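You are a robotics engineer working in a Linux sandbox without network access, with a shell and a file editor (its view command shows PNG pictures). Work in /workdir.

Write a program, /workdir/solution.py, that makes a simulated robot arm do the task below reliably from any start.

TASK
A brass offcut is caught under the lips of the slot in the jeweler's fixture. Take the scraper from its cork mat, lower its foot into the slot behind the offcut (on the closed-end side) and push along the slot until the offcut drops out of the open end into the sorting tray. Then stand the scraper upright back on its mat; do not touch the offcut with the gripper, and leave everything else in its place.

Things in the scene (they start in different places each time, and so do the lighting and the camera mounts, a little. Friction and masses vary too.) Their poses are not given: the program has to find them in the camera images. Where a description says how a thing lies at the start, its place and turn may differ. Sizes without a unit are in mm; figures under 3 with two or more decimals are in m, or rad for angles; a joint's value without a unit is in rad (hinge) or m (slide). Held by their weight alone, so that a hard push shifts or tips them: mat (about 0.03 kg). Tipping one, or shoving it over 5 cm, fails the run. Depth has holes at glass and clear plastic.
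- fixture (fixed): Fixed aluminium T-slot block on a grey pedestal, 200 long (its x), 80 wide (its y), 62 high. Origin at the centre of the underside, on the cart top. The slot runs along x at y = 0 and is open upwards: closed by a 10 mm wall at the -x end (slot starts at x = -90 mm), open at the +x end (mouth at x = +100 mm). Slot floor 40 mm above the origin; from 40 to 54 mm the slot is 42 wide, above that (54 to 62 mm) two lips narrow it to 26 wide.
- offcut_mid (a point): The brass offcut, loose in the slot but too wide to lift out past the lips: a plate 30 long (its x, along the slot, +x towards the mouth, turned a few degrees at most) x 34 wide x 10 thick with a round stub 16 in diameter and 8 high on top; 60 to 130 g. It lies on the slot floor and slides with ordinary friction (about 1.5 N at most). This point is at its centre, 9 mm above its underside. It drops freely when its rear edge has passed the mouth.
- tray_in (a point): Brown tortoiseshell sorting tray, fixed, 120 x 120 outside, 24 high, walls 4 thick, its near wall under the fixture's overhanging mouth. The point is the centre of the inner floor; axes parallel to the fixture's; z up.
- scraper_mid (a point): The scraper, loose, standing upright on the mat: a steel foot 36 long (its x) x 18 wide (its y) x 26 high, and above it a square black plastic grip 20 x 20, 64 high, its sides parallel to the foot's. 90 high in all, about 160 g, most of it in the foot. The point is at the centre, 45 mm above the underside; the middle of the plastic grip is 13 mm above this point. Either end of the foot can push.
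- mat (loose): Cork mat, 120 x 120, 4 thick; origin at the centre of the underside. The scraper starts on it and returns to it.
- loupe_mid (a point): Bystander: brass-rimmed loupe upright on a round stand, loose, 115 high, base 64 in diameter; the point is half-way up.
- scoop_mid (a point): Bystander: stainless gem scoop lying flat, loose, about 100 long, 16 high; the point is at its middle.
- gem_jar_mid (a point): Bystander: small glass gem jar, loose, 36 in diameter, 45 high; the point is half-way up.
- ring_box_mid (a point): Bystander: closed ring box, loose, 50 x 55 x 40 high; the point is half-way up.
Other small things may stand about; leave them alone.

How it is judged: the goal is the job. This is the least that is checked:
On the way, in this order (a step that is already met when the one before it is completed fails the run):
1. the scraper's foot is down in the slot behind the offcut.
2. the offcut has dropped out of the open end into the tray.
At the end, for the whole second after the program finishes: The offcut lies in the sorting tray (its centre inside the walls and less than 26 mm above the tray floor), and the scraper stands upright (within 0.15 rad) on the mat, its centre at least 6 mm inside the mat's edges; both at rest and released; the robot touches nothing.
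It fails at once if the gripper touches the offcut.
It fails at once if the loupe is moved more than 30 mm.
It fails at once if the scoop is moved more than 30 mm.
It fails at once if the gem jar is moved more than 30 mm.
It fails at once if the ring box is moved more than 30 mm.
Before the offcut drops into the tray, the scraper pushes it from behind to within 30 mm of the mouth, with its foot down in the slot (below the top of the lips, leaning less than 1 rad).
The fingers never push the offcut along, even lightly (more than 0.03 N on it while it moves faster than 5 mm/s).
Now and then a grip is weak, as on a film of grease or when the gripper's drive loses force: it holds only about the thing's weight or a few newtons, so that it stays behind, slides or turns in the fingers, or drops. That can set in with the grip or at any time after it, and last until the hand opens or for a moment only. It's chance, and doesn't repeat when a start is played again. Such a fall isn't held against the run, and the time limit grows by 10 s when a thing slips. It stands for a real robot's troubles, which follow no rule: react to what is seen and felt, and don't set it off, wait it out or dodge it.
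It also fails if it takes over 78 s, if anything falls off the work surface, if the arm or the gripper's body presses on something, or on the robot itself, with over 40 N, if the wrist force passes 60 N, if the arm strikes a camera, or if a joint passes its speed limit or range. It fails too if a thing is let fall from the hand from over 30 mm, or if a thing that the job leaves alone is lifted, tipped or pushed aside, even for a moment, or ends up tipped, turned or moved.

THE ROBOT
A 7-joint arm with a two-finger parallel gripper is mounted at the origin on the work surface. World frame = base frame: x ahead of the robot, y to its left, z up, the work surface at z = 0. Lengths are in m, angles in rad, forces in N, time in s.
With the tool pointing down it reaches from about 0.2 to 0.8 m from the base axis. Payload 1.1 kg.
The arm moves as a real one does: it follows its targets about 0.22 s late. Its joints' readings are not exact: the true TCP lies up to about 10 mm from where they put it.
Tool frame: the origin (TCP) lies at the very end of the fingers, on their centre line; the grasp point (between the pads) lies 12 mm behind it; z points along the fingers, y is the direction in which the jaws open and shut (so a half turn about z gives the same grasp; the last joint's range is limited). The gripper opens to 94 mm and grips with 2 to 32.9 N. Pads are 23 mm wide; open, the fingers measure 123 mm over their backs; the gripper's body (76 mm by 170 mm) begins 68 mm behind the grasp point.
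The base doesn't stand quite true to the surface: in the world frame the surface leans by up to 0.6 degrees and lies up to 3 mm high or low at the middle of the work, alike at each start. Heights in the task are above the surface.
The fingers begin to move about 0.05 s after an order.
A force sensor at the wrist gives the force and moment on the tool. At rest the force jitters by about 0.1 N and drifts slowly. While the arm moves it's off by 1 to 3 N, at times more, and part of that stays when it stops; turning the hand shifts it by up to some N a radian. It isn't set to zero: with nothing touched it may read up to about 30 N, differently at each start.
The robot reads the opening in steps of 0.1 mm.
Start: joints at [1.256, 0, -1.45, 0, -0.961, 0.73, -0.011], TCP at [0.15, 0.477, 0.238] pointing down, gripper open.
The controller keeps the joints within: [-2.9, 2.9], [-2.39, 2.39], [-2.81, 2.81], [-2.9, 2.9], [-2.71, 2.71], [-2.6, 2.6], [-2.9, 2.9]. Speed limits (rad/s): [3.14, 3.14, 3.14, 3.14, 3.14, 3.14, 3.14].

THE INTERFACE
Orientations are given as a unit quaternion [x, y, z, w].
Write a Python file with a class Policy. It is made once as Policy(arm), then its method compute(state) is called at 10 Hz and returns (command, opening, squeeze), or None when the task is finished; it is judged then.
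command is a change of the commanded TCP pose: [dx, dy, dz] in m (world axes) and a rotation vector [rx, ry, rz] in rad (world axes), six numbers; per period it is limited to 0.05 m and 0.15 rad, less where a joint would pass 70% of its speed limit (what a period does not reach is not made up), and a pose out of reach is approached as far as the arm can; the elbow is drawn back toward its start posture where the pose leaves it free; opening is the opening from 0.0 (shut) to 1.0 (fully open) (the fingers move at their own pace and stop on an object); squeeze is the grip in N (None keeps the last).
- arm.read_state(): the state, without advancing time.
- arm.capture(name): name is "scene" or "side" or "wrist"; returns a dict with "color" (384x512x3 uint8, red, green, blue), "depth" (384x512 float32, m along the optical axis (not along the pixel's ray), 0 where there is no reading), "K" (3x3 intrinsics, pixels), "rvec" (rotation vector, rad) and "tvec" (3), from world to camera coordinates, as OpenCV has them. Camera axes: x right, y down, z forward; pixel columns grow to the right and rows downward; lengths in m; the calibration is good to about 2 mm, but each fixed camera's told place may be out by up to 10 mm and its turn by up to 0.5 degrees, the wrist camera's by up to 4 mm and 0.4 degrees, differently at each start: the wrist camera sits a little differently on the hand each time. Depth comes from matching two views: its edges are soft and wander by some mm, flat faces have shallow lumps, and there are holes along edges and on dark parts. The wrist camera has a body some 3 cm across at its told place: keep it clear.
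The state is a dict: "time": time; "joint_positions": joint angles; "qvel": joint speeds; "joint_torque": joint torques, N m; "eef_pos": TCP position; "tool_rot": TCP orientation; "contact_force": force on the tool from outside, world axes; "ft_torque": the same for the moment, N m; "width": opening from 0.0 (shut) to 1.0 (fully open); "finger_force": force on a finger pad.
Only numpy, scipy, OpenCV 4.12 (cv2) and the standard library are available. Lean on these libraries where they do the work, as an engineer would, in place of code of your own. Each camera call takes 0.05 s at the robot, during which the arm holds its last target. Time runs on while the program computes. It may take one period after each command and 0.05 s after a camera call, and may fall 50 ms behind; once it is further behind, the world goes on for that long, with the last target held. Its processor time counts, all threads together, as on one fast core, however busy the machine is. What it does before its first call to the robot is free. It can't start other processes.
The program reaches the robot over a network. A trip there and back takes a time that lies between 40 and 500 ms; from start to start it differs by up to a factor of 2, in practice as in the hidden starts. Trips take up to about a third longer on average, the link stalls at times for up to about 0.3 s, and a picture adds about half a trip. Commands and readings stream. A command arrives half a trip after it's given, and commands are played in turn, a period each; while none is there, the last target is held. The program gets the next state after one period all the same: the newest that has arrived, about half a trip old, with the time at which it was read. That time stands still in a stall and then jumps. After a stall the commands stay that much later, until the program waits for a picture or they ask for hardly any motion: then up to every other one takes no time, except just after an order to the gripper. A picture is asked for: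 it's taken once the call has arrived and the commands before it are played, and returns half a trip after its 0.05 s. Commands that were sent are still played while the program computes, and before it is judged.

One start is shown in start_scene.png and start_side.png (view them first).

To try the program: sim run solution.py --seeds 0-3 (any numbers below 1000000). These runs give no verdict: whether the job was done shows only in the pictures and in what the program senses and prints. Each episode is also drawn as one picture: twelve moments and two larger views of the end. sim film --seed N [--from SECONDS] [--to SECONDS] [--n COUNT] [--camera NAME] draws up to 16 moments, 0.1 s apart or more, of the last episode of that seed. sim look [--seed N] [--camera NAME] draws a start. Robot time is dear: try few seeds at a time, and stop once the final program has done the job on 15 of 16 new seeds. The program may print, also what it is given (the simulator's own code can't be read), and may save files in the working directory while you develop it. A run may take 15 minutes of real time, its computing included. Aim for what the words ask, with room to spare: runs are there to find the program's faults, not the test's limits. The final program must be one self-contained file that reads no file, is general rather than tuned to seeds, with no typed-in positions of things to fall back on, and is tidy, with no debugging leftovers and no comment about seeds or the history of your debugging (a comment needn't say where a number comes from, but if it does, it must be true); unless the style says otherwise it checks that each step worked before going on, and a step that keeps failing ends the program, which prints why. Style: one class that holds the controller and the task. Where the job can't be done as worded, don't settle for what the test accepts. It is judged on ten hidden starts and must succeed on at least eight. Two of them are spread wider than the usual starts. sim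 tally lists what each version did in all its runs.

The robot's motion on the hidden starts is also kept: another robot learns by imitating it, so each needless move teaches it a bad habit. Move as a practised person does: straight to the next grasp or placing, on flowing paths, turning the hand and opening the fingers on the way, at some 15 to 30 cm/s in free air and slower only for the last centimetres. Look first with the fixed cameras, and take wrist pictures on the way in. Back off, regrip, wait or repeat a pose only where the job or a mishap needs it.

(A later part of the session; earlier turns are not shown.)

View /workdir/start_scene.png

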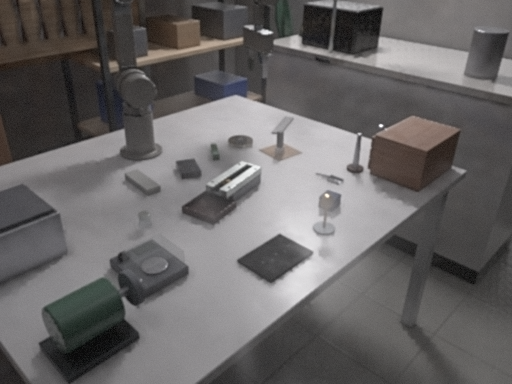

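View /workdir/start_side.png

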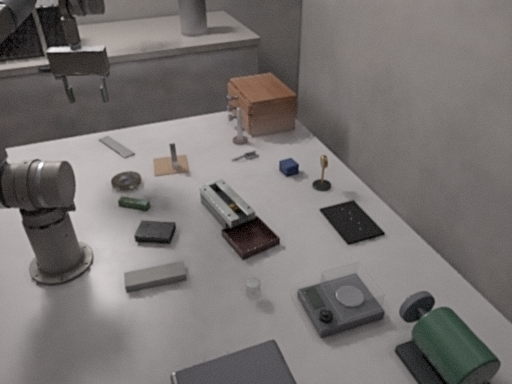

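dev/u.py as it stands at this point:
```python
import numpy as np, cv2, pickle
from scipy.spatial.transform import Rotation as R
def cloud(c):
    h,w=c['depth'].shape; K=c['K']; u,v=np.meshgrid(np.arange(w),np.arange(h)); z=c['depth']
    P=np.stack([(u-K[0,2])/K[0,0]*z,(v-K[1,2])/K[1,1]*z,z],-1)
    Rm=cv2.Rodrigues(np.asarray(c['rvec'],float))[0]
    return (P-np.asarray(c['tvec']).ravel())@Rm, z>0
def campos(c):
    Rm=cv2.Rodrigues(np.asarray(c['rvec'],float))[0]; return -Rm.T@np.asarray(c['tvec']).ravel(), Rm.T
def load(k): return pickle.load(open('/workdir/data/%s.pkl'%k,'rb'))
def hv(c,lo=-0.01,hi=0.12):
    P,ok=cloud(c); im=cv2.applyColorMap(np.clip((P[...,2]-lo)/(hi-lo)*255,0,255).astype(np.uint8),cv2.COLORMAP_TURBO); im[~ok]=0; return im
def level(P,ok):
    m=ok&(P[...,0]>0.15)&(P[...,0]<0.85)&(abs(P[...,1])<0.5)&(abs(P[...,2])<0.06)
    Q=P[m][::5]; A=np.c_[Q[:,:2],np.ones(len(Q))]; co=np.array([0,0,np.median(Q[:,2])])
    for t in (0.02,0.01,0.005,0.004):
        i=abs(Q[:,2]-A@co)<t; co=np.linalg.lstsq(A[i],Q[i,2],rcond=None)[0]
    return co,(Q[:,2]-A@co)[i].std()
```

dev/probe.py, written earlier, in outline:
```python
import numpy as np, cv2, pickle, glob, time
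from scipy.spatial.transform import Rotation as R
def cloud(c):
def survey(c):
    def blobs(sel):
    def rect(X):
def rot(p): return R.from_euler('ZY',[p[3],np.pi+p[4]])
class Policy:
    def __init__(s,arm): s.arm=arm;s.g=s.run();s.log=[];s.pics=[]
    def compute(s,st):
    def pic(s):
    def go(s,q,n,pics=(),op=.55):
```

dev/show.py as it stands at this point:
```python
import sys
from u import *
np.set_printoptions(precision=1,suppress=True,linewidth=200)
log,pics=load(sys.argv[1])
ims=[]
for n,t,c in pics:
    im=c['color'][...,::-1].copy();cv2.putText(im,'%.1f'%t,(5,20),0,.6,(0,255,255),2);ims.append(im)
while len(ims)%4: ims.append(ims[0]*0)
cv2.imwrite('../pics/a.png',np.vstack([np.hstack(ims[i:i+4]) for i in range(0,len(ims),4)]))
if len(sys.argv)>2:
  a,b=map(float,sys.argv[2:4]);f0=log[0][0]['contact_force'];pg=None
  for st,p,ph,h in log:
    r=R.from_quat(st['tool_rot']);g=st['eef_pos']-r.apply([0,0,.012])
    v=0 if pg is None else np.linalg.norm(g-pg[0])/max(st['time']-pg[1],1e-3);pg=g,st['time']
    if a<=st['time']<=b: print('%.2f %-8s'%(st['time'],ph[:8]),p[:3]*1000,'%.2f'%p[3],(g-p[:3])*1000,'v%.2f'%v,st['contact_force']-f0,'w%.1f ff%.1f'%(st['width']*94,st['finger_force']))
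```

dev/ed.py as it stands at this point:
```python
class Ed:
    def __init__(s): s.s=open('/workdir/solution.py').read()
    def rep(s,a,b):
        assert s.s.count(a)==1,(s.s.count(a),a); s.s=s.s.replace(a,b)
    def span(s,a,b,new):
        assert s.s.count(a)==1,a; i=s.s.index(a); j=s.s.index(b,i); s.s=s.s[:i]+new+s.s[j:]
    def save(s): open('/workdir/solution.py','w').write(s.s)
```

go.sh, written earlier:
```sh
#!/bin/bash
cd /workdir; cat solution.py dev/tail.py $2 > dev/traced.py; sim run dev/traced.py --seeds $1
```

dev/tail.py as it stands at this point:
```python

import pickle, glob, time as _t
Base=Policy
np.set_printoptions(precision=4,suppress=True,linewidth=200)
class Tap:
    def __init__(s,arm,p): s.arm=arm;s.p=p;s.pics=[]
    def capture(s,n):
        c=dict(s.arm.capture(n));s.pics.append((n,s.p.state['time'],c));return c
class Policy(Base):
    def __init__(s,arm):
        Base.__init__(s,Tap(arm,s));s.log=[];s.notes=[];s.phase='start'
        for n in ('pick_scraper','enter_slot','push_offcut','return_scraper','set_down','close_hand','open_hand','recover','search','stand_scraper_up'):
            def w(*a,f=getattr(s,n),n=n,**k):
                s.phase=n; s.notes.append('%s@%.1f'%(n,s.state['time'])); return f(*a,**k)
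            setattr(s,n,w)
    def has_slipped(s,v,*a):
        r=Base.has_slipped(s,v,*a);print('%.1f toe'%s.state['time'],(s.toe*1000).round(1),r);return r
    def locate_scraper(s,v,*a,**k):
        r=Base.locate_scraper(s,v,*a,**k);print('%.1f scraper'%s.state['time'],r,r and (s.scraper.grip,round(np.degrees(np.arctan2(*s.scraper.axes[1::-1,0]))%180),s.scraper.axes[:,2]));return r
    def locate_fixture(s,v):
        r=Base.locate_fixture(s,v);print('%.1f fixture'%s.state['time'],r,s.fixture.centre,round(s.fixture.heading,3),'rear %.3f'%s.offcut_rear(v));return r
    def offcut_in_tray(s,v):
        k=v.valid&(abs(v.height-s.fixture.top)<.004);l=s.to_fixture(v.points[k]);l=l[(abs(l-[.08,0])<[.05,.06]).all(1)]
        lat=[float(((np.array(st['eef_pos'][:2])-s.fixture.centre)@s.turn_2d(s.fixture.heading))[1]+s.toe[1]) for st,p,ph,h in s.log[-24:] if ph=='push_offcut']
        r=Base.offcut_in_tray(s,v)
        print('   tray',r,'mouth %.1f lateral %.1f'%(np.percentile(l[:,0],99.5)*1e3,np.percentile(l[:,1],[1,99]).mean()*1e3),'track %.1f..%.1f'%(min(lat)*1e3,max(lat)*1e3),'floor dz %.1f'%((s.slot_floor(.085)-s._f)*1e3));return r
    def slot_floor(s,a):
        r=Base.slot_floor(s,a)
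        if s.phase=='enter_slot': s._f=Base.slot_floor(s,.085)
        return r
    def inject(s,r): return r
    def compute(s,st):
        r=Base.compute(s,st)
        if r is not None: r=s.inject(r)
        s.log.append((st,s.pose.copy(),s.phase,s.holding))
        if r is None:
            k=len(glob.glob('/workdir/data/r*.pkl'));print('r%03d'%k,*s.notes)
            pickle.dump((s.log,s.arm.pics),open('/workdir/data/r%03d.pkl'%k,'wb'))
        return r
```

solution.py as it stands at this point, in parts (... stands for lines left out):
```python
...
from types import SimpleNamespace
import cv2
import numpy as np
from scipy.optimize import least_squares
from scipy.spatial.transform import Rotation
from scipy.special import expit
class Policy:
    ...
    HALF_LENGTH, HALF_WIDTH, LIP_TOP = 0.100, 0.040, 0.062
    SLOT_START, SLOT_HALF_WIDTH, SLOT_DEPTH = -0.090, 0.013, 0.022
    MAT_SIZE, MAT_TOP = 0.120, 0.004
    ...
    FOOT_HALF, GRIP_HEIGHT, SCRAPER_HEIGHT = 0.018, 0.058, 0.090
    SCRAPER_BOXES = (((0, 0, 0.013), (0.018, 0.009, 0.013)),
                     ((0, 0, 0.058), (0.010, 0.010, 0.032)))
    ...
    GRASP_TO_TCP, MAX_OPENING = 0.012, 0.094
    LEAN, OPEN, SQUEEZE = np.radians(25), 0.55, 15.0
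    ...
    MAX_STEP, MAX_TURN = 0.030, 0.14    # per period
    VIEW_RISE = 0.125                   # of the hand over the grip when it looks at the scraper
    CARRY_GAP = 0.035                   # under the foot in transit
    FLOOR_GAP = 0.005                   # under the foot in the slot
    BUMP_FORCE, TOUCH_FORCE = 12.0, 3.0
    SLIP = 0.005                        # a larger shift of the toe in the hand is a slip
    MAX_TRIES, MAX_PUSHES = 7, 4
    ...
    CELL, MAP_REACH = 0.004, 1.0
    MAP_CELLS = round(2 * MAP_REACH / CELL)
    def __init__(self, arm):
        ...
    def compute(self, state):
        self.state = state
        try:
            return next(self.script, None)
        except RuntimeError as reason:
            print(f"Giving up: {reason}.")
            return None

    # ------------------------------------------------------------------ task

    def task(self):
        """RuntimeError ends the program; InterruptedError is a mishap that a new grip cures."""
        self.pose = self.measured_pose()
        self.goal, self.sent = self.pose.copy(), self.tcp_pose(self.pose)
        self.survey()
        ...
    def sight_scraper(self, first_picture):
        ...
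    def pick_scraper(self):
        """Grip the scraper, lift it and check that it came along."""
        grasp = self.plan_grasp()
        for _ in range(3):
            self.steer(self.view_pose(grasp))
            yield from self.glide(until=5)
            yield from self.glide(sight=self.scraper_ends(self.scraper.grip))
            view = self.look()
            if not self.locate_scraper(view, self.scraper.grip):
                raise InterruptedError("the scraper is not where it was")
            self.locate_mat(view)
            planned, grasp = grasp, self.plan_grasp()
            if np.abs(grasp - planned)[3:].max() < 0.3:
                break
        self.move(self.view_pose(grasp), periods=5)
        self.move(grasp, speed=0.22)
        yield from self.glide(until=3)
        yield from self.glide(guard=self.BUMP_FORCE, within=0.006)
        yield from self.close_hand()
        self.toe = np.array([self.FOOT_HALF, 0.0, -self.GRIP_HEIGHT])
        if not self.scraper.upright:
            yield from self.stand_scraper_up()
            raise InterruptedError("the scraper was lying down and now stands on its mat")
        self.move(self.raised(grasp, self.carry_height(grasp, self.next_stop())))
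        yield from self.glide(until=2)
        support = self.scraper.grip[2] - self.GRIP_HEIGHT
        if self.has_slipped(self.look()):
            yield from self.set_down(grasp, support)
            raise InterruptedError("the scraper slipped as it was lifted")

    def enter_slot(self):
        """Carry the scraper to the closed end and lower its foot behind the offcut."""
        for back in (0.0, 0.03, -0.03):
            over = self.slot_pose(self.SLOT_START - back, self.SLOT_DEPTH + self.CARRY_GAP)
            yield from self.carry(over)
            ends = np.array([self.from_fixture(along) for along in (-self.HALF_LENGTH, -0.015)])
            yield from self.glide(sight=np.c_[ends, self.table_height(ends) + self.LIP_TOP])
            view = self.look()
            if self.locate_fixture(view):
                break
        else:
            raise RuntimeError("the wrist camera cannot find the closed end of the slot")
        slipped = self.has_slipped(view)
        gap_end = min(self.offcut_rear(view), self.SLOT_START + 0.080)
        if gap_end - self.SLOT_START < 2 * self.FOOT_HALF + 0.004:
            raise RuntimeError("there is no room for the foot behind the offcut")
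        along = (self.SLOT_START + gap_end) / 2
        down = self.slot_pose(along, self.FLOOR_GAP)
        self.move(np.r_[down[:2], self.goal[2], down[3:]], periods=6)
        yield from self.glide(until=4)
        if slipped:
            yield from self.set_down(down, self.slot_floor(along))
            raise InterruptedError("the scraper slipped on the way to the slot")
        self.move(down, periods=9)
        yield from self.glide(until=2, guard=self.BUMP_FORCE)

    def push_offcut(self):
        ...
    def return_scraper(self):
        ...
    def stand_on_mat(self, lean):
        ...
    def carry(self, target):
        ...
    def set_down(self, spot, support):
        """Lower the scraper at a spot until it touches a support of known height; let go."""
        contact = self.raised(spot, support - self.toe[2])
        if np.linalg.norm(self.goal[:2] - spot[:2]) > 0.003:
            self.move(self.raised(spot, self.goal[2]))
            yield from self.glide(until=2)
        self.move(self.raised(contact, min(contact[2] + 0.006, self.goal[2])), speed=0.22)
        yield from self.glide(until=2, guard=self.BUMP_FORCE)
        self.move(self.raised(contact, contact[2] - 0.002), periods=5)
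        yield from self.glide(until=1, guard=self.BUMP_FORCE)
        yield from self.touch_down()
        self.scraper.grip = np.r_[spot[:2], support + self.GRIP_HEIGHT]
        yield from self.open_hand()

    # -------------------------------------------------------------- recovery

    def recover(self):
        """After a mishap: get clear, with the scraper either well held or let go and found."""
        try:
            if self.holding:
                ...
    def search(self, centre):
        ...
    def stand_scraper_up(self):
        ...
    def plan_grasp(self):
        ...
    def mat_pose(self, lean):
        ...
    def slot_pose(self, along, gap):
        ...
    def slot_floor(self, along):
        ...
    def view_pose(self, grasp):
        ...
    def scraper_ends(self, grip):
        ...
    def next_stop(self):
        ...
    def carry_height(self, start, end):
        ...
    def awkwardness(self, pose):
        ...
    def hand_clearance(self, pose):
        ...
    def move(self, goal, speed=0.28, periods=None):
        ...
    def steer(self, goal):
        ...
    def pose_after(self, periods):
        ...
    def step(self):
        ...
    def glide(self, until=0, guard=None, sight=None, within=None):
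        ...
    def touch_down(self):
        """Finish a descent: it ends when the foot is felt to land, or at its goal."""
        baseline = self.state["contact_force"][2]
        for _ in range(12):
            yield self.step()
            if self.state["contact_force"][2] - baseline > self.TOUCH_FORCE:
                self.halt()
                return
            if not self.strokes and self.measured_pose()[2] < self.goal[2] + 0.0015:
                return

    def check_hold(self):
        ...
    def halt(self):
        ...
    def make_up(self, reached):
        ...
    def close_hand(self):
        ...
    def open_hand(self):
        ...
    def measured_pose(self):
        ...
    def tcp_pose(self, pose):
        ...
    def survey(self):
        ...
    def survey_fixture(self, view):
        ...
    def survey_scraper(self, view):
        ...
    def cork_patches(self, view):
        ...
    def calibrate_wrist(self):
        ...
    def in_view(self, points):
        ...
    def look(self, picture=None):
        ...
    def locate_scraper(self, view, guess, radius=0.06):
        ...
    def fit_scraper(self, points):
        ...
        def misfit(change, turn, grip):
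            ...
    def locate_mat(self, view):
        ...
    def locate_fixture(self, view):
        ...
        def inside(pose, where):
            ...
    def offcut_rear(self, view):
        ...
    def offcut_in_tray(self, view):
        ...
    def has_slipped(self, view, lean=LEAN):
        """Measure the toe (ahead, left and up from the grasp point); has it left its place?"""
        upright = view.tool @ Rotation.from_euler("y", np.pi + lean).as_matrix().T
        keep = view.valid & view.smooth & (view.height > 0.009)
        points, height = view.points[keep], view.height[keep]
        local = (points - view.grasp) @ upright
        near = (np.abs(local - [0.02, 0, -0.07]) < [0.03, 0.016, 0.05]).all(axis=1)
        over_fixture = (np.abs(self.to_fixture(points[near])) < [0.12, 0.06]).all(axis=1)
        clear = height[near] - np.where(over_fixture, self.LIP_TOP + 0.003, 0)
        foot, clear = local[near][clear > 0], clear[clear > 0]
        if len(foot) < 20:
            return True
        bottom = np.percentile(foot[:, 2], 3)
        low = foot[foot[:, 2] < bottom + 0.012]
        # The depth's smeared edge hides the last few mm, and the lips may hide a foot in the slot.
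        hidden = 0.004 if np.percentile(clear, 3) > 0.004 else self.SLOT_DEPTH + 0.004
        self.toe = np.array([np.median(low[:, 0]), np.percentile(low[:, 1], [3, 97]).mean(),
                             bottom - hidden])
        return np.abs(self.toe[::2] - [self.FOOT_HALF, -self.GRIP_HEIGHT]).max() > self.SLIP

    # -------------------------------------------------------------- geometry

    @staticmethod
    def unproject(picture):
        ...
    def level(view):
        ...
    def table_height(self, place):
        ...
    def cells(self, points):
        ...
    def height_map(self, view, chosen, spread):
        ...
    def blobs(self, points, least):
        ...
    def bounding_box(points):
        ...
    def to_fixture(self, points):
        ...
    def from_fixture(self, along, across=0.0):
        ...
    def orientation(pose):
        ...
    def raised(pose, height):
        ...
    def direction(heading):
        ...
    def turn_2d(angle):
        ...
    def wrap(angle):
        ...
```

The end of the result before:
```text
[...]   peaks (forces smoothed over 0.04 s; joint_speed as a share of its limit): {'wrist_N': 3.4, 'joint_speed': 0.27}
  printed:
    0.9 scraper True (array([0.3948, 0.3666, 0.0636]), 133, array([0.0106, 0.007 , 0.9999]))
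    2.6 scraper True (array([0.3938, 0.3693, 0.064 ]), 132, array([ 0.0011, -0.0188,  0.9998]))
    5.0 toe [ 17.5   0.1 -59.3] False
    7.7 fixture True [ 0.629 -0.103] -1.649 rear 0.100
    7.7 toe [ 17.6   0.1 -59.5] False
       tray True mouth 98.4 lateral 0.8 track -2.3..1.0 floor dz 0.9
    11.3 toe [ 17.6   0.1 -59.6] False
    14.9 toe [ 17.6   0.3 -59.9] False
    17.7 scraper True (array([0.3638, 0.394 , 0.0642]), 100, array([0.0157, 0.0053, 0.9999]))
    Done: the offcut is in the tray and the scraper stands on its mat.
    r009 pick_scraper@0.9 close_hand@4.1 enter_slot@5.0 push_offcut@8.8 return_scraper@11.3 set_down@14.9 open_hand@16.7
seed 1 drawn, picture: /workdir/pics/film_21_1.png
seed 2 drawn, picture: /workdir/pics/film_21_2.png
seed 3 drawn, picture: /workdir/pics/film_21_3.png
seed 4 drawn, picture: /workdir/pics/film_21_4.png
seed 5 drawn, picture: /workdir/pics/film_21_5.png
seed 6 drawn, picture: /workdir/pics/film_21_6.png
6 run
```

```bash
cd /workdir/dev; cat > lat.py <<'E'
import sys
from u import *
from probe import rot
np.set_printoptions(precision=1,suppress=True,linewidth=250)
for k in sys.argv[1:]:
    log,pics=load(k);I=[i for i,l in enumerate(log) if l[2]=='push_offcut']
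    if not I: continue
    e=log[I[0]+12][1];n=np.array([-np.sin(e[3]),np.cos(e[3])]);o=[]
    f0=log[I[0]][0]['contact_force']
    for i in range(I[0]-2,I[-1]):
        st=log[i][0];r=R.from_quat(st['tool_rot']);foot=st['eef_pos']-r.apply([0,0,.012])+(r*rot(e).inv()).apply([0,0,-.058])
        o.append([(foot[:2]-e[:2])@n*1e3,(foot[2]-e[2]+.063)*1e3,(st['contact_force']-f0)[:2]@n])
    o=np.array(o).T;print(k,'lat',o[0]);print('     z  ',o[1]);print('     Fl ',o[2])
E
python3 lat.py r005 r006 r007 r008 r009 r010; python3 show.py r010 13 19
```

View /workdir/pics/a.png

```text
r005 lat [ 1.8  0.2  2.3  3.8  2.3  1.1  0.6 -0.5 -2.2 -2.2 -0.6  0.   0.2  0.3  0.4  0.4  0.4  0.4  0.4  0.4  0.4  0.4  0.3  0.2  0.2  0.6]
     z   [53.8 46.4 39.9 32.8 23.6 15.9 11.1  7.8  4.4  4.4  5.6  6.2  6.4  6.3  6.2  6.2  6.   5.9  5.8  5.7  5.5  5.4  5.4  5.4  6.7  9.3]
     Fl  [-0.1 -0.1  0.   0.4 -0.1  0.4  0.1  0.3  0.3 -0.3  0.2  0.   0.6  0.2  0.1  0.5 -0.1  0.2  0.6  0.3 -0.1  0.3  0.1  0.5  0.2  0.3]
r006 lat [ 5.2  2.1  0.6  0.3  0.1 -0.  -0.1 -0.6 -2.1 -2.5 -1.2 -0.3  0.1  0.1  0.   0.   0.3  0.3  0.3  0.3  0.3  0.3  0.2  0.2  0.3  0.7]
     z   [56.6 48.  39.2 30.6 23.2 15.7 11.   8.   5.   3.7  4.8  5.7  6.1  6.2  6.1  6.1  6.   5.9  5.8  5.7  5.6  5.5  5.5  5.5  6.2  8.3]
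     Fl  [-0.2  0.4  0.  -0.  -0.2  0.   0.3  0.2 -0.   0.3  0.2  0.5  0.5 -0.   0.   0.7  0.4  0.5 -0.  -0.2 -0.2  0.4  0.   0.5  0.2  0.1]
r007 lat [-0.1  1.1  1.4  0.7  0.  -0.2 -0.3  0.3  1.6  2.1  1.6  1.6  0.9  0.4 -0.2 -1.  -2.1 -2.6 -1.  -0.3 -0.1 -0.   0.   0.1 -0.2 -0.9]
     z   [53.4 49.9 41.8 31.4 22.  14.7 10.   7.8  7.2  6.7  6.   5.5  5.2  5.1  5.   4.5  4.   4.2  5.9  6.2  5.9  5.7  5.6  5.7  6.4  8.2]
     Fl  [-0.3 -0.2  0.  -0.  -0.8 -0.2 -0.7 -0.4 -0.4 -0.5  0.  -1.2 -0.5 -0.8 -0.4 -0.5 -1.  -1.  -0.3 -0.2 -0.  -0.7 -0.2 -0.5 -0.4 -0.6]
r008 lat [ 5.2  2.8  1.1 -0.3  0.5  0.4 -0.3 -0.3  0.5  1.6  1.5  0.3  0.3  0.5  0.6  0.5  0.5  0.5  0.7  0.4  0.2 -0.  -0.2 -0.5 -0.8 -1.7]
     z   [47.9 41.9 35.2 30.3 24.4 17.6 11.   7.8  6.4  4.8  2.8  2.1  3.4  4.7  5.5  5.9  6.   6.3  6.4  6.2  6.   5.7  5.6  5.4  5.3  5.3]
     Fl  [ 0.   0.8  0.   0.5  1.2  0.7  0.6  0.7  0.4 -0.1  0.4  0.7  0.7  0.6  0.6  0.9  0.3  0.4  0.6  0.2  0.9  0.2  0.5  0.2  0.3  1.5]
r009 lat [ 6.1  4.9  2.3 -0.6 -0.5 -0.4 -0.4 -0.5 -1.3 -2.6 -1.5 -0.1  0.7  1.   1.1  1.1  0.6  0.4  0.1 -0.2 -0.5 -0.8 -1.1 -0.5 -0.4 -0.1]
     z   [53.4 47.5 38.9 28.5 20.4 14.1 10.   7.6  5.2  3.3  4.1  5.3  5.9  6.   6.   6.   5.9  5.9  5.8  5.7  5.6  5.5  5.5  5.5  6.6  8.7]
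     Fl  [-0.4 -0.   0.  -0.8 -0.   0.1 -0.2 -0.2  0.3 -0.5  0.  -0.2 -0.1 -0.4 -0.4 -0.1 -0.1 -0.  -0.7 -0.2 -0.2 -0.3 -0.5 -0.2 -0.7 -0.5]
r010 lat [ 1.5  2.   1.6  0.7  0.1 -0.1 -0.2 -0.   0.2  0.6 -0.6 -0.8  0.1  0.4  0.4  0.4  0.3  0.3  0.3  0.3  0.3  0.3  0.2  0.2 -0.  -0.4]
     z   [56.4 51.8 42.5 32.6 22.9 15.  10.1  7.8  6.4  5.1  3.6  4.2  5.3  5.8  5.9  5.9  5.8  5.8  5.8  5.8  5.7  5.7  5.6  5.7  6.4  8.8]
     Fl  [-1.1 -1.1  0.  -0.4 -0.9 -1.1 -1.5 -0.8 -1.  -1.  -1.1 -0.9 -0.6 -0.8 -1.2 -1.3 -1.2 -1.  -1.1 -1.4 -1.1 -1.2 -1.2 -0.8 -1.4 -0.9]
13.09 return_s [497.1 172.7 154.3] -1.70 [ 39.4 -94.2   0.4] v0.25 [ 1.4 -4.7 -2.8] w20.1 ff15.0
13.18 return_s [489.1 191.7 154.7] -1.70 [ 38.6 -91.9   0.4] v0.25 [ 1.3 -5.5 -3.7] w20.1 ff15.0
13.29 return_s [481.9 209.  155. ] -1.70 [ 35.6 -84.7   0.5] v0.25 [ 0.9 -4.5 -3.3] w20.1 ff15.0
13.39 return_s [475.5 224.2 155.2] -1.70 [ 32.9 -78.1   0.6] v0.24 [ 0.8 -5.2 -2.5] w20.1 ff15.0
13.49 return_s [470.1 236.9 155.5] -1.70 [ 29.7 -70.    0.8] v0.23 [ 1.6 -5.6 -2.3] w20.1 ff15.0
13.59 return_s [465.9 247.1 155.6] -1.70 [ 25.8 -60.6   1.1] v0.21 [ 1.1 -4.7 -2.3] w20.1 ff15.0
13.69 set_down [462.9 254.2 152. ] -1.70 [ 20.9 -49.8   5.2] v0.20 [ 1.3 -5.7 -3.5] w20.1 ff15.0
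13.97 set_down [461.3 258.1 142. ] -1.70 [  6.2 -17.   15.5] v0.14 [ 1.4 -4.9 -2.8] w20.1 ff15.0
14.07 set_down [461.  258.7 127.9] -1.70 [  5.3 -13.4  29. ] v0.04 [ 1.3 -5.6 -2.9] w20.1 ff15.0
14.18 set_down [461.  258.7 111.8] -1.70 [ 4.3 -9.5 43.5] v0.04 [ 1.3 -4.9 -2.7] w20.1 ff15.0
14.28 set_down [461.  258.7  95.7] -1.70 [ 2.9 -5.1 55.8] v0.06 [ 1.8 -5.3 -2.9] w20.1 ff15.0
14.38 set_down [461.  258.7  81.9] -1.70 [ 2.4 -2.3 62.6] v0.08 [ 1.7 -5.4 -2.5] w20.1 ff15.0
14.47 set_down [461.  258.7  71.6] -1.70 [ 2.  -1.9 59.1] v0.14 [ 1.7 -5.7 -2.7] w20.1 ff15.0
14.57 set_down [461.  258.7  66.5] -1.70 [ 1.  -1.1 47.7] v0.17 [ 2.  -5.7 -2.4] w20.1 ff15.0
14.68 set_down [461.  258.7  64.1] -1.70 [ 0.3 -0.4 34.3] v0.16 [ 1.5 -5.5 -2.8] w20.1 ff15.0
14.78 set_down [461.  258.7  62.2] -1.70 [ 0.  -0.1 22.9] v0.13 [ 1.5 -5.5 -3.1] w20.1 ff15.0
14.87 set_down [461.  258.7  61.3] -1.70 [-0.2  0.  14.6] v0.10 [ 1.6 -5.6 -2.9] w20.1 ff15.0
14.97 set_down [461.  258.7  61.3] -1.70 [-0.   0.2  8.2] v0.06 [ 1.6 -5.4 -2.7] w20.1 ff15.0
15.07 set_down [461.  258.7  61.3] -1.70 [0.3 0.3 4.9] v0.03 [ 1.5 -5.1 -2.8] w20.1 ff15.0
15.18 set_down [461.  258.7  61.3] -1.70 [0.4 0.4 2.9] v0.02 [ 1.4 -5.4 -2.9] w20.1 ff15.0
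15.26 set_down [461.  258.7  61.3] -1.70 [0.3 0.4 1.9] v0.01 [ 1.  -5.4 -2.9] w20.1 ff15.0
15.26 set_down [461.  258.7  61.3] -1.70 [0.3 0.4 1.9] v0.00 [ 1.  -5.4 -2.9] w20.1 ff15.0
15.47 open_han [461.  258.7  61.3] -1.70 [0.4 0.4 1.2] v0.00 [ 1.3 -5.4 -2.8] w20.1 ff15.0
15.57 open_han [461.  258.7  61.3] -1.70 [0.4 0.4 1. ] v0.00 [ 1.4 -5.3 -2.9] w20.1 ff15.0
15.68 open_han [461.  258.7  61.3] -1.70 [0.4 0.4 1. ] v0.00 [ 1.4 -5.5 -3. ] w20.1 ff15.0
15.78 open_han [461.1 259.3  65.9] -1.70 [ 0.7  0.1 -3.4] v0.00 [ 1.6 -5.5 -1.1] w31.2 ff0.0
15.87 open_han [461.3 260.7  77.9] -1.70 [  0.6  -1.3 -15.5] v0.00 [ 1.4 -5.4 -1.1] w46.9 ff0.0
15.97 open_han [461.5 262.8  95.4] -1.70 [  0.4  -3.4 -32.9] v0.00 [ 1.4 -5.5 -1.2] w51.1 ff0.0
16.07 open_han [461.8 265.2 115.9] -1.70 [  0.   -5.9 -53.4] v0.00 [ 1.5 -5.5 -1. ] w51.6 ff0.0
16.18 open_han [462.2 267.8 137.2] -1.70 [ -1.7  -8.2 -74.8] v0.01 [ 1.4 -5.7 -1.4] w51.7 ff0.0
16.27 open_han [462.5 270.1 157.1] -1.70 [ -5.2  -9.1 -91.1] v0.05 [ 1.7 -5.6 -2.2] w51.7 ff0.0
16.37 open_han [462.7 272.1 173.4] -1.70 [ -5.   -9.8 -94.7] v0.14 [ 1.4 -5.1 -1.7] w51.7 ff0.0
16.47 open_han [462.9 273.3 183.8] -1.70 [ -2.4  -8.9 -84.9] v0.21 [ 2.7 -5.2 -1. ] w51.7 ff0.0
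16.57 open_han [462.9 273.6 186.3] -1.70 [ -0.6  -6.5 -64. ] v0.22 [ 2.1 -5.  -2.7] w51.7 ff0.0
16.93 open_han [462.9 273.6 186.3] -1.70 [ 0.9 -0.2 -7.3] v0.16 [ 1.7 -5.5 -0.3] w51.7 ff0.0
```

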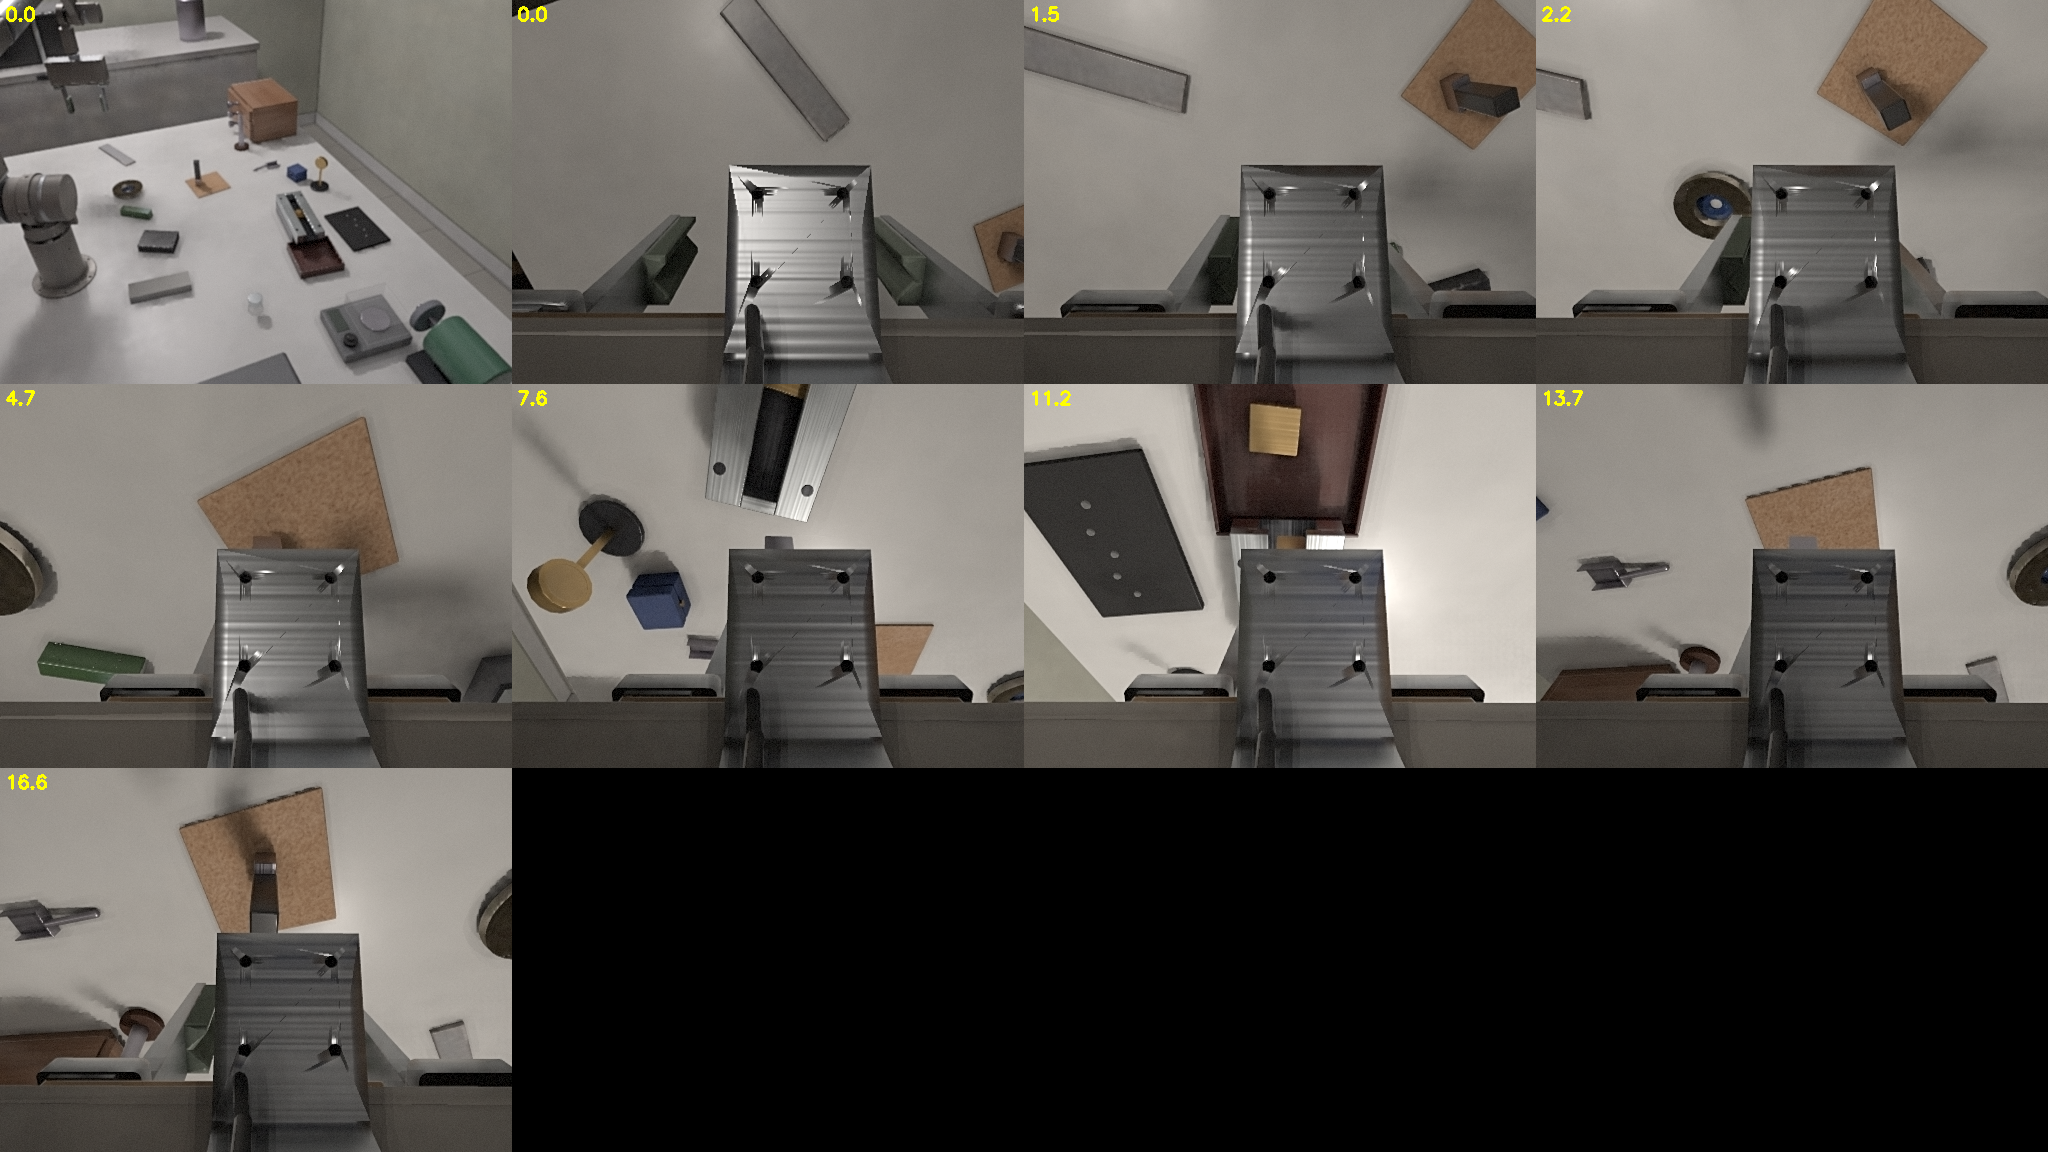

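```bash
cd /workdir/dev; python3 - <<'E'
from ed import Ed
e=Ed()
e.rep('''periods=6)
        yield from self.glide(until=4)''','''periods=6)
        yield from self.glide(until=3)''')
e.rep('''        view = self.look()
        self.delivered = self.offcut_in_tray(view)
        if not self.delivered and self.pushes == self.MAX_PUSHES:
            raise RuntimeError(f"the offcut is not in the tray after {self.pushes} pushes")
        if self.has_slipped(view):
            yield from self.set_down(self.slot_pose(along - 0.010, 0), self.slot_floor(along))
            raise InterruptedError("the scraper slipped in the slot")
''','''        view = self.look()
        self.delivered = self.offcut_in_tray(view)
        if self.has_slipped(view):
            yield from self.set_down(end, self.slot_floor(along))
            raise InterruptedError("the scraper slipped in the slot")
        if not self.delivered:
            # The far end of the tray is only in view from further on.
            self.move(self.slot_pose(along + 0.05, self.SLOT_DEPTH + self.CARRY_GAP))
            yield from self.glide()
            self.delivered = self.offcut_in_tray(self.look())
        if not self.delivered and self.pushes >= self.MAX_PUSHES:
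            raise RuntimeError(f"the offcut is not in the tray after {self.pushes} pushes")
''')
e.rep('''        if np.linalg.norm(self.goal[:2] - spot[:2]) > 0.003:
            self.move(self.raised(spot, self.goal[2]))
            yield from self.glide(until=2)
''','')
e.rep("contact[2] - 0.002), periods=5","contact[2] - 0.0025), periods=5")
e.rep("self.goal[2] + 0.0015:","self.goal[2] + 0.0025:")
e.rep('''support + self.GRIP_HEIGHT]
        yield from self.open_hand()
''','''support + self.GRIP_HEIGHT]
        self.opening, self.holding = self.OPEN, False
        yield self.step()
''')
e.span('''        self.toe = np.array([np.median(low''','''    # ------------------------------------------------''','''        toe = np.array([np.median(low[:, 0]), np.percentile(low[:, 1], [3, 97]).mean(),
                        bottom - hidden])
        slipped = np.abs(toe - self.toe).max() > self.SLIP
        self.toe = toe if slipped else (toe + self.toe) / 2
        return slipped

''')
e.save()
E
cat > mkf.py <<'E'
import sys
T='''
def inject(s,r):
    cmd,op,sq=r;z=s.measured_pose()[2];t=s.state['time'];D=s.__dict__
    if D.get('over'): return r
    if D.get('on') is None and s.holding and (%s): D['on']=t;D['z0']=z;print('FAULT at %%.1f'%%t)
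    if D.get('on') is not None:
        dt=t-D['on'];dz=z-D['z0']
        if op>0 or (%s): D['over']=True;return r
        %s
    return cmd,op,sq
Policy.inject=inject
'''
F=dict(
 behind=("True","dz>0.02","op=0.225"),
 slide=("True","dt>0.35","op=0.225"),
 weak=("True","False","sq=2.0"),
 drop=("s.phase=='enter_slot' and np.linalg.norm(s.pose[:2]-s.scraper.grip[:2])>0.08","dt>0.15","op=0.25"),
 dropback=("s.phase=='return_scraper' and s.to_fixture(s.pose)[0]<-0.2","dt>0.15","op=0.25"),
 dropfix=("s.phase=='return_scraper' and s.to_fixture(s.pose)[0]<0.0","dt>0.15","op=0.25"),
 slot=("s.phase=='push_offcut' and s.velocity[2]>0.002","dz>0.015","op=0.225"),
 push=("s.phase=='push_offcut' and s.to_fixture(s.pose)[0]>0.02","dt>0.6","op=0.23"),
)
for k,v in F.items(): open('f_%s.py'%k,'w').write(T%v)
E
python3 mkf.py; for x in "8 behind" "9 slide" "10 weak" "11 drop" "12 slot"; do set -- $x; echo "== $2"; ./go.sh $1 dev/f_$2.py; done
```

```text
== behind
seed 8: ran (37.02 s)
  peaks (forces smoothed over 0.04 s; joint_speed as a share of its limit): {'wrist_N': 6.55, 'joint_speed': 0.23}
  printed:
    1.7 scraper True (array([0.4211, 0.1981, 0.0621]), 152, array([0.0169, 0.0025, 0.9999]))
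    2.5 scraper True (array([0.4196, 0.2011, 0.0612]), 152, array([0.0125, 0.0024, 0.9999]))
    FAULT at 4.6
    5.1 toe [ 17.6   0.9 -87.2] True
    5.6 s: the scraper left the fingers.
    6.7 scraper True (array([0.4174, 0.1995, 0.0614]), 153, array([ 0.0142, -0.0091,  0.9999]))
    6.7 scraper True (array([0.4175, 0.1996, 0.0614]), 152, array([ 0.0123, -0.0049,  0.9999]))
    9.2 toe [ 17.7   0.3 -58.5] False
    10.4 fixture True [0.5471 0.0143] -1.395 rear -0.042
    10.4 toe [ 17.7  -0.4 -64.8] True
    12.2 s: the scraper slipped on the way to the slot.
    13.6 scraper True (array([0.5342, 0.0788, 0.0953]), 101, array([0.112 , 0.0089, 0.9937]))
    13.6 scraper True (array([0.5376, 0.0793, 0.095 ]), 102, array([0.056 , 0.0121, 0.9984]))
    16.1 toe [ 18.3  -1.1 -70.6] True
    17.5 s: the scraper slipped as it was lifted.
    18.8 scraper True (array([0.5407, 0.0777, 0.095 ]), 101, array([ 0.0077, -0.0006,  1.    ]))
    18.8 scraper True (array([0.5383, 0.0771, 0.095 ]), 102, array([-0.0054, -0.0065,  1.    ]))
    21.2 toe [ 17.7  -0.7 -70.4] True
    22.6 s: the scraper slipped as it was lifted.
    23.8 scraper True (array([0.5419, 0.0771, 0.0951]), 103, array([ 0.0251, -0.0029,  0.9997]))
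    23.8 scraper True (array([0.5381, 0.0762, 0.0951]), 102, array([ 0.0336, -0.0011,  0.9994]))
    26.1 toe [ 18.    0.1 -58.5] False
    26.9 fixture False [0.5471 0.0143] -1.395 rear -0.042
    27.2 fixture True [0.5472 0.014 ] -1.401 rear -0.042
    27.2 toe [ 18.    0.4 -58.6] False
       tray True mouth 97.6 lateral 0.9 track -2.5..0.9 floor dz 0.8
    31.1 toe [ 18.1   0.  -58.8] False
    32.9 toe [ 18.1  -0.1 -58.6] False
    35.4 scraper True (array([0.4258, 0.2189, 0.0612]), 100, array([0.0271, 0.002 , 0.9996]))
    Done: the offcut is in the tray and the scraper stands on its mat.
    r011 pick_scraper@1.7 close_hand@4.2 set_down@5.1 recover@5.6 open_hand@5.6 pick_scraper@6.7 close_hand@8.3 enter_slot@9.2 set_down@10.8 recover@12.2 open_hand@12.2 pick_scraper@13.6 close_hand@15.3 set_down@16.1 recover@17.5 open_hand@17.5 pick_scraper@18.8 close_hand@20.4 set_down@21.2 recover@22.6 open_hand@22.6 pick_scraper@23.8 close_hand@25.4 enter_slot@26.1 push_offcut@28.4 return_scraper@31.1 set_down@32.9
seed 8 drawn, picture: /workdir/pics/film_22_8.png
1 run
== slide
seed 9: ran (25.91 s)
  peaks (forces smoothed over 0.04 s; joint_speed as a share of its limit): {'wrist_N': 6.48, 'joint_speed': 0.3}
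  printed:
    1.7 scraper True (array([0.4598, 0.246 , 0.061 ]), 24, array([0.0199, 0.0049, 0.9998]))
    2.3 scraper True (array([0.459 , 0.2471, 0.0608]), 23, array([ 0.0103, -0.0085,  0.9999]))
    FAULT at 4.2
    4.7 toe [ 20.8   0.9 -82.5] True
    6.2 s: the scraper slipped as it was lifted.
    7.5 scraper True (array([0.4632, 0.2468, 0.0609]), 21, array([0.0088, 0.0107, 0.9999]))
    7.5 scraper True (array([0.4631, 0.2472, 0.0609]), 24, array([-0.0017,  0.0287,  0.9996]))
    10.1 toe [ 19.3   0.3 -87.3] True
    10.4 s: the scraper left the fingers.
    11.6 scraper True (array([0.4624, 0.2486, 0.0607]), 23, array([0.0059, 0.0164, 0.9998]))
    11.6 scraper True (array([0.4625, 0.2478, 0.0609]), 22, array([0.0074, 0.0119, 0.9999]))
    14.1 toe [ 18.5  -0.1 -59.6] False
    16.0 fixture True [0.6091 0.0149] -1.399 rear 0.100
    16.0 toe [ 18.8  -0.3 -60.2] False
       tray True mouth 98.6 lateral -0.1 track -2.0..3.2 floor dz -0.2
    19.7 toe [ 18.9  -0.2 -60.6] False
    21.8 toe [ 19.1  -0.3 -60.7] False
    24.2 scraper True (array([0.4516, 0.2587, 0.0609]), 100, array([0.0381, 0.0076, 0.9992]))
    Done: the offcut is in the tray and the scraper stands on its mat.
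    r012 pick_scraper@1.7 close_hand@3.8 set_down@4.7 recover@6.2 open_hand@6.2 pick_scraper@7.5 close_hand@9.2 set_down@10.1 recover@10.4 open_hand@10.4 pick_scraper@11.6 close_hand@13.2 enter_slot@14.1 push_offcut@17.2 return_scraper@19.7 set_down@21.8
seed 9 drawn, picture: /workdir/pics/film_23_9.png
1 run
== weak
seed 10: ran (18.0 s)
  peaks (forces smoothed over 0.04 s; joint_speed as a share of its limit): {'wrist_N': 3.35, 'joint_speed': 0.23}
  printed:
    1.7 scraper True (array([0.4641, 0.2787, 0.0561]), 159, array([ 0.0163, -0.0088,  0.9998]))
    2.5 scraper True (array([0.4646, 0.2802, 0.0571]), 160, array([ 0.0408, -0.0062,  0.9991]))
    FAULT at 4.5
    5.0 toe [ 16.2   0.1 -58.6] False
    6.8 fixture False [ 0.6248 -0.0297] -1.769 rear -0.078
    7.2 fixture True [ 0.6242 -0.0444] -1.779 rear 0.100
    7.2 toe [ 15.2   0.2 -58.6] False
       tray True mouth 98.3 lateral -0.0 track -2.1..2.2 floor dz 0.7
    10.9 toe [ 14.5   0.3 -58.7] False
    13.6 toe [ 14.3   0.2 -58.6] False
    16.3 scraper True (array([0.4917, 0.3084, 0.0569]), 93, array([-0.0092, -0.0041,  0.9999]))
    Done: the offcut is in the tray and the scraper stands on its mat.
    r013 pick_scraper@1.7 close_hand@4.1 enter_slot@5.0 push_offcut@8.5 return_scraper@10.9 set_down@13.6
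seed 10 drawn, picture: /workdir/pics/film_24_10.png
1 run
== drop
seed 11: ran (34.83 s)
  peaks (forces smoothed over 0.04 s; joint_speed as a share of its limit): {'wrist_N': 9.14, 'joint_speed': 0.55}
  printed:
    1.7 scraper True (array([0.4877, 0.3078, 0.0594]), 6, array([0.0154, 0.0044, 0.9999]))
    2.2 scraper True (array([0.4894, 0.309 , 0.059 ]), 6, array([0.0241, 0.0011, 0.9997]))
    4.8 toe [ 16.2   0.1 -58.8] False
    FAULT at 5.7
    6.2 s: the scraper left the fingers.
    8.4 scraper False False
    9.3 scraper True (array([0.5718, 0.2629, 0.0131]), 23, array([ 0.8975,  0.4403, -0.026 ]))
    10.4 scraper True (array([0.5724, 0.261 , 0.0139]), 56, array([ 0.8986,  0.438 , -0.027 ]))
    14.7 toe [ 18.   0. -58.] True
    16.8 s: the scraper was lying down and now stands on its mat.
    19.2 scraper True (array([0.4664, 0.325 , 0.0593]), 27, array([0.0151, 0.0074, 0.9999]))
    19.2 scraper True (array([0.4675, 0.3229, 0.0594]), 28, array([0.0083, 0.0246, 0.9997]))
    21.9 toe [ 18.    0.  -57.6] False
    24.3 fixture True [ 0.4323 -0.0425] -1.845 rear 0.100
    24.3 toe [ 17.9  -0.1 -57.5] False
       tray True mouth 97.6 lateral -0.3 track -2.6..0.8 floor dz 0.5
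    28.0 toe [ 17.9  -0.  -57.4] False
    30.6 toe [ 17.8  -0.1 -57.2] False
    33.1 scraper True (array([0.468 , 0.3208, 0.0591]), 91, array([ 0.0616, -0.0023,  0.9981]))
    Done: the offcut is in the tray and the scraper stands on its mat.
    r014 pick_scraper@1.7 close_hand@3.8 enter_slot@4.8 recover@6.2 open_hand@6.2 search@8.4 pick_scraper@9.3 close_hand@11.9 stand_scraper_up@12.3 set_down@14.7 recover@16.8 open_hand@16.8 pick_scraper@19.2 close_hand@20.9 enter_slot@21.9 push_offcut@25.5 return_scraper@28.0 set_down@30.6
seed 11 drawn, picture: /workdir/pics/film_25_11.png
1 run
== slot
seed 12: ran (44.73 s)
  peaks (forces smoothed over 0.04 s; joint_speed as a share of its limit): {'wrist_N': 22.69, 'joint_speed': 0.54}
  printed:
    1.6 scraper True (array([0.4595, 0.2618, 0.0618]), 45, array([ 0.0085, -0.0061,  0.9999]))
    2.3 scraper True (array([0.4598, 0.2629, 0.0625]), 46, array([0.0165, 0.0009, 0.9999]))
    4.8 toe [ 18.1   0.4 -58.6] False
    7.5 fixture True [0.5866 0.0005] -1.76 rear 0.100
    7.5 toe [ 18.1   0.5 -58.5] False
    FAULT at 10.6
       tray True mouth 101.7 lateral -0.1 track -2.4..2.6 floor dz 0.6
    11.2 toe [  8.7   0.8 -92.8] True
    11.7 s: the scraper left the fingers.
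    12.7 scraper True (array([ 0.5726, -0.0818,  0.0955]), 79, array([ 0.0528, -0.0195,  0.9984]))
    13.1 scraper True (array([ 0.5739, -0.0821,  0.0955]), 77, array([-0.0063,  0.0017,  1.    ]))
    15.4 toe [ 18.2   0.  -70.6] True
    16.8 s: the scraper slipped as it was lifted.
    18.0 scraper True (array([ 0.5747, -0.0849,  0.0954]), 80, array([ 0.0053, -0.0013,  1.    ]))
    18.0 scraper True (array([ 0.575 , -0.0848,  0.0955]), 81, array([ 0.0152, -0.0099,  0.9998]))
    20.4 toe [ 18.1   0.1 -70.3] True
    21.5 s: the scraper slipped as it was lifted.
    22.7 scraper True (array([ 0.534 , -0.0783,  0.0884]), 77, array([-0.7847,  0.1654,  0.5974]))
    24.9 scraper False False
    24.9 s: the scraper is not where it was.
    26.6 scraper False False
    27.3 scraper True (array([ 0.5316, -0.0827,  0.0886]), 78, array([-0.7876,  0.153 ,  0.5969]))
    28.3 scraper True (array([ 0.5295, -0.0814,  0.0873]), 76, array([-0.7831,  0.1742,  0.597 ]))
    33.4 toe [ 18.   0. -58.] True
    35.2 s: the scraper was lying down and now stands on its mat.
    36.6 scraper True (array([0.4829, 0.2834, 0.0621]), 75, array([ 0.0194, -0.0068,  0.9998]))
    38.0 scraper True (array([0.4839, 0.2862, 0.0622]), 75, array([ 0.0219, -0.0088,  0.9997]))
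    40.3 toe [ 19.3   0.4 -58.5] False
    40.7 toe [ 19.9   0.5 -58.6] False
    43.1 scraper True (array([0.4869, 0.2857, 0.0619]), 90, array([ 0.0582, -0.0003,  0.9983]))
    Done: the offcut is in the tray and the scraper stands on its mat.
    r015 pick_scraper@1.6 close_hand@3.9 enter_slot@4.8 push_offcut@8.7 set_down@11.2 recover@11.7 open_hand@11.7 pick_scraper@12.7 close_hand@14.6 set_down@15.4 recover@16.8 open_hand@16.8 pick_scraper@18.0 close_hand@19.6 set_down@20.4 recover@21.5 open_hand@21.5 pick_scraper@22.7 recover@24.9 open_hand@24.9 search@26.6 pick_scraper@27.3 close_hand@30.3 stand_scraper_up@30.7 set_down@33.4 recover@35.2 open_hand@35.2 pick_scraper@36.6 close_hand@39.4 return_scraper@40.3 set_down@40.7
seed 12 drawn, picture: /workdir/pics/film_26_12.png
1 run
```

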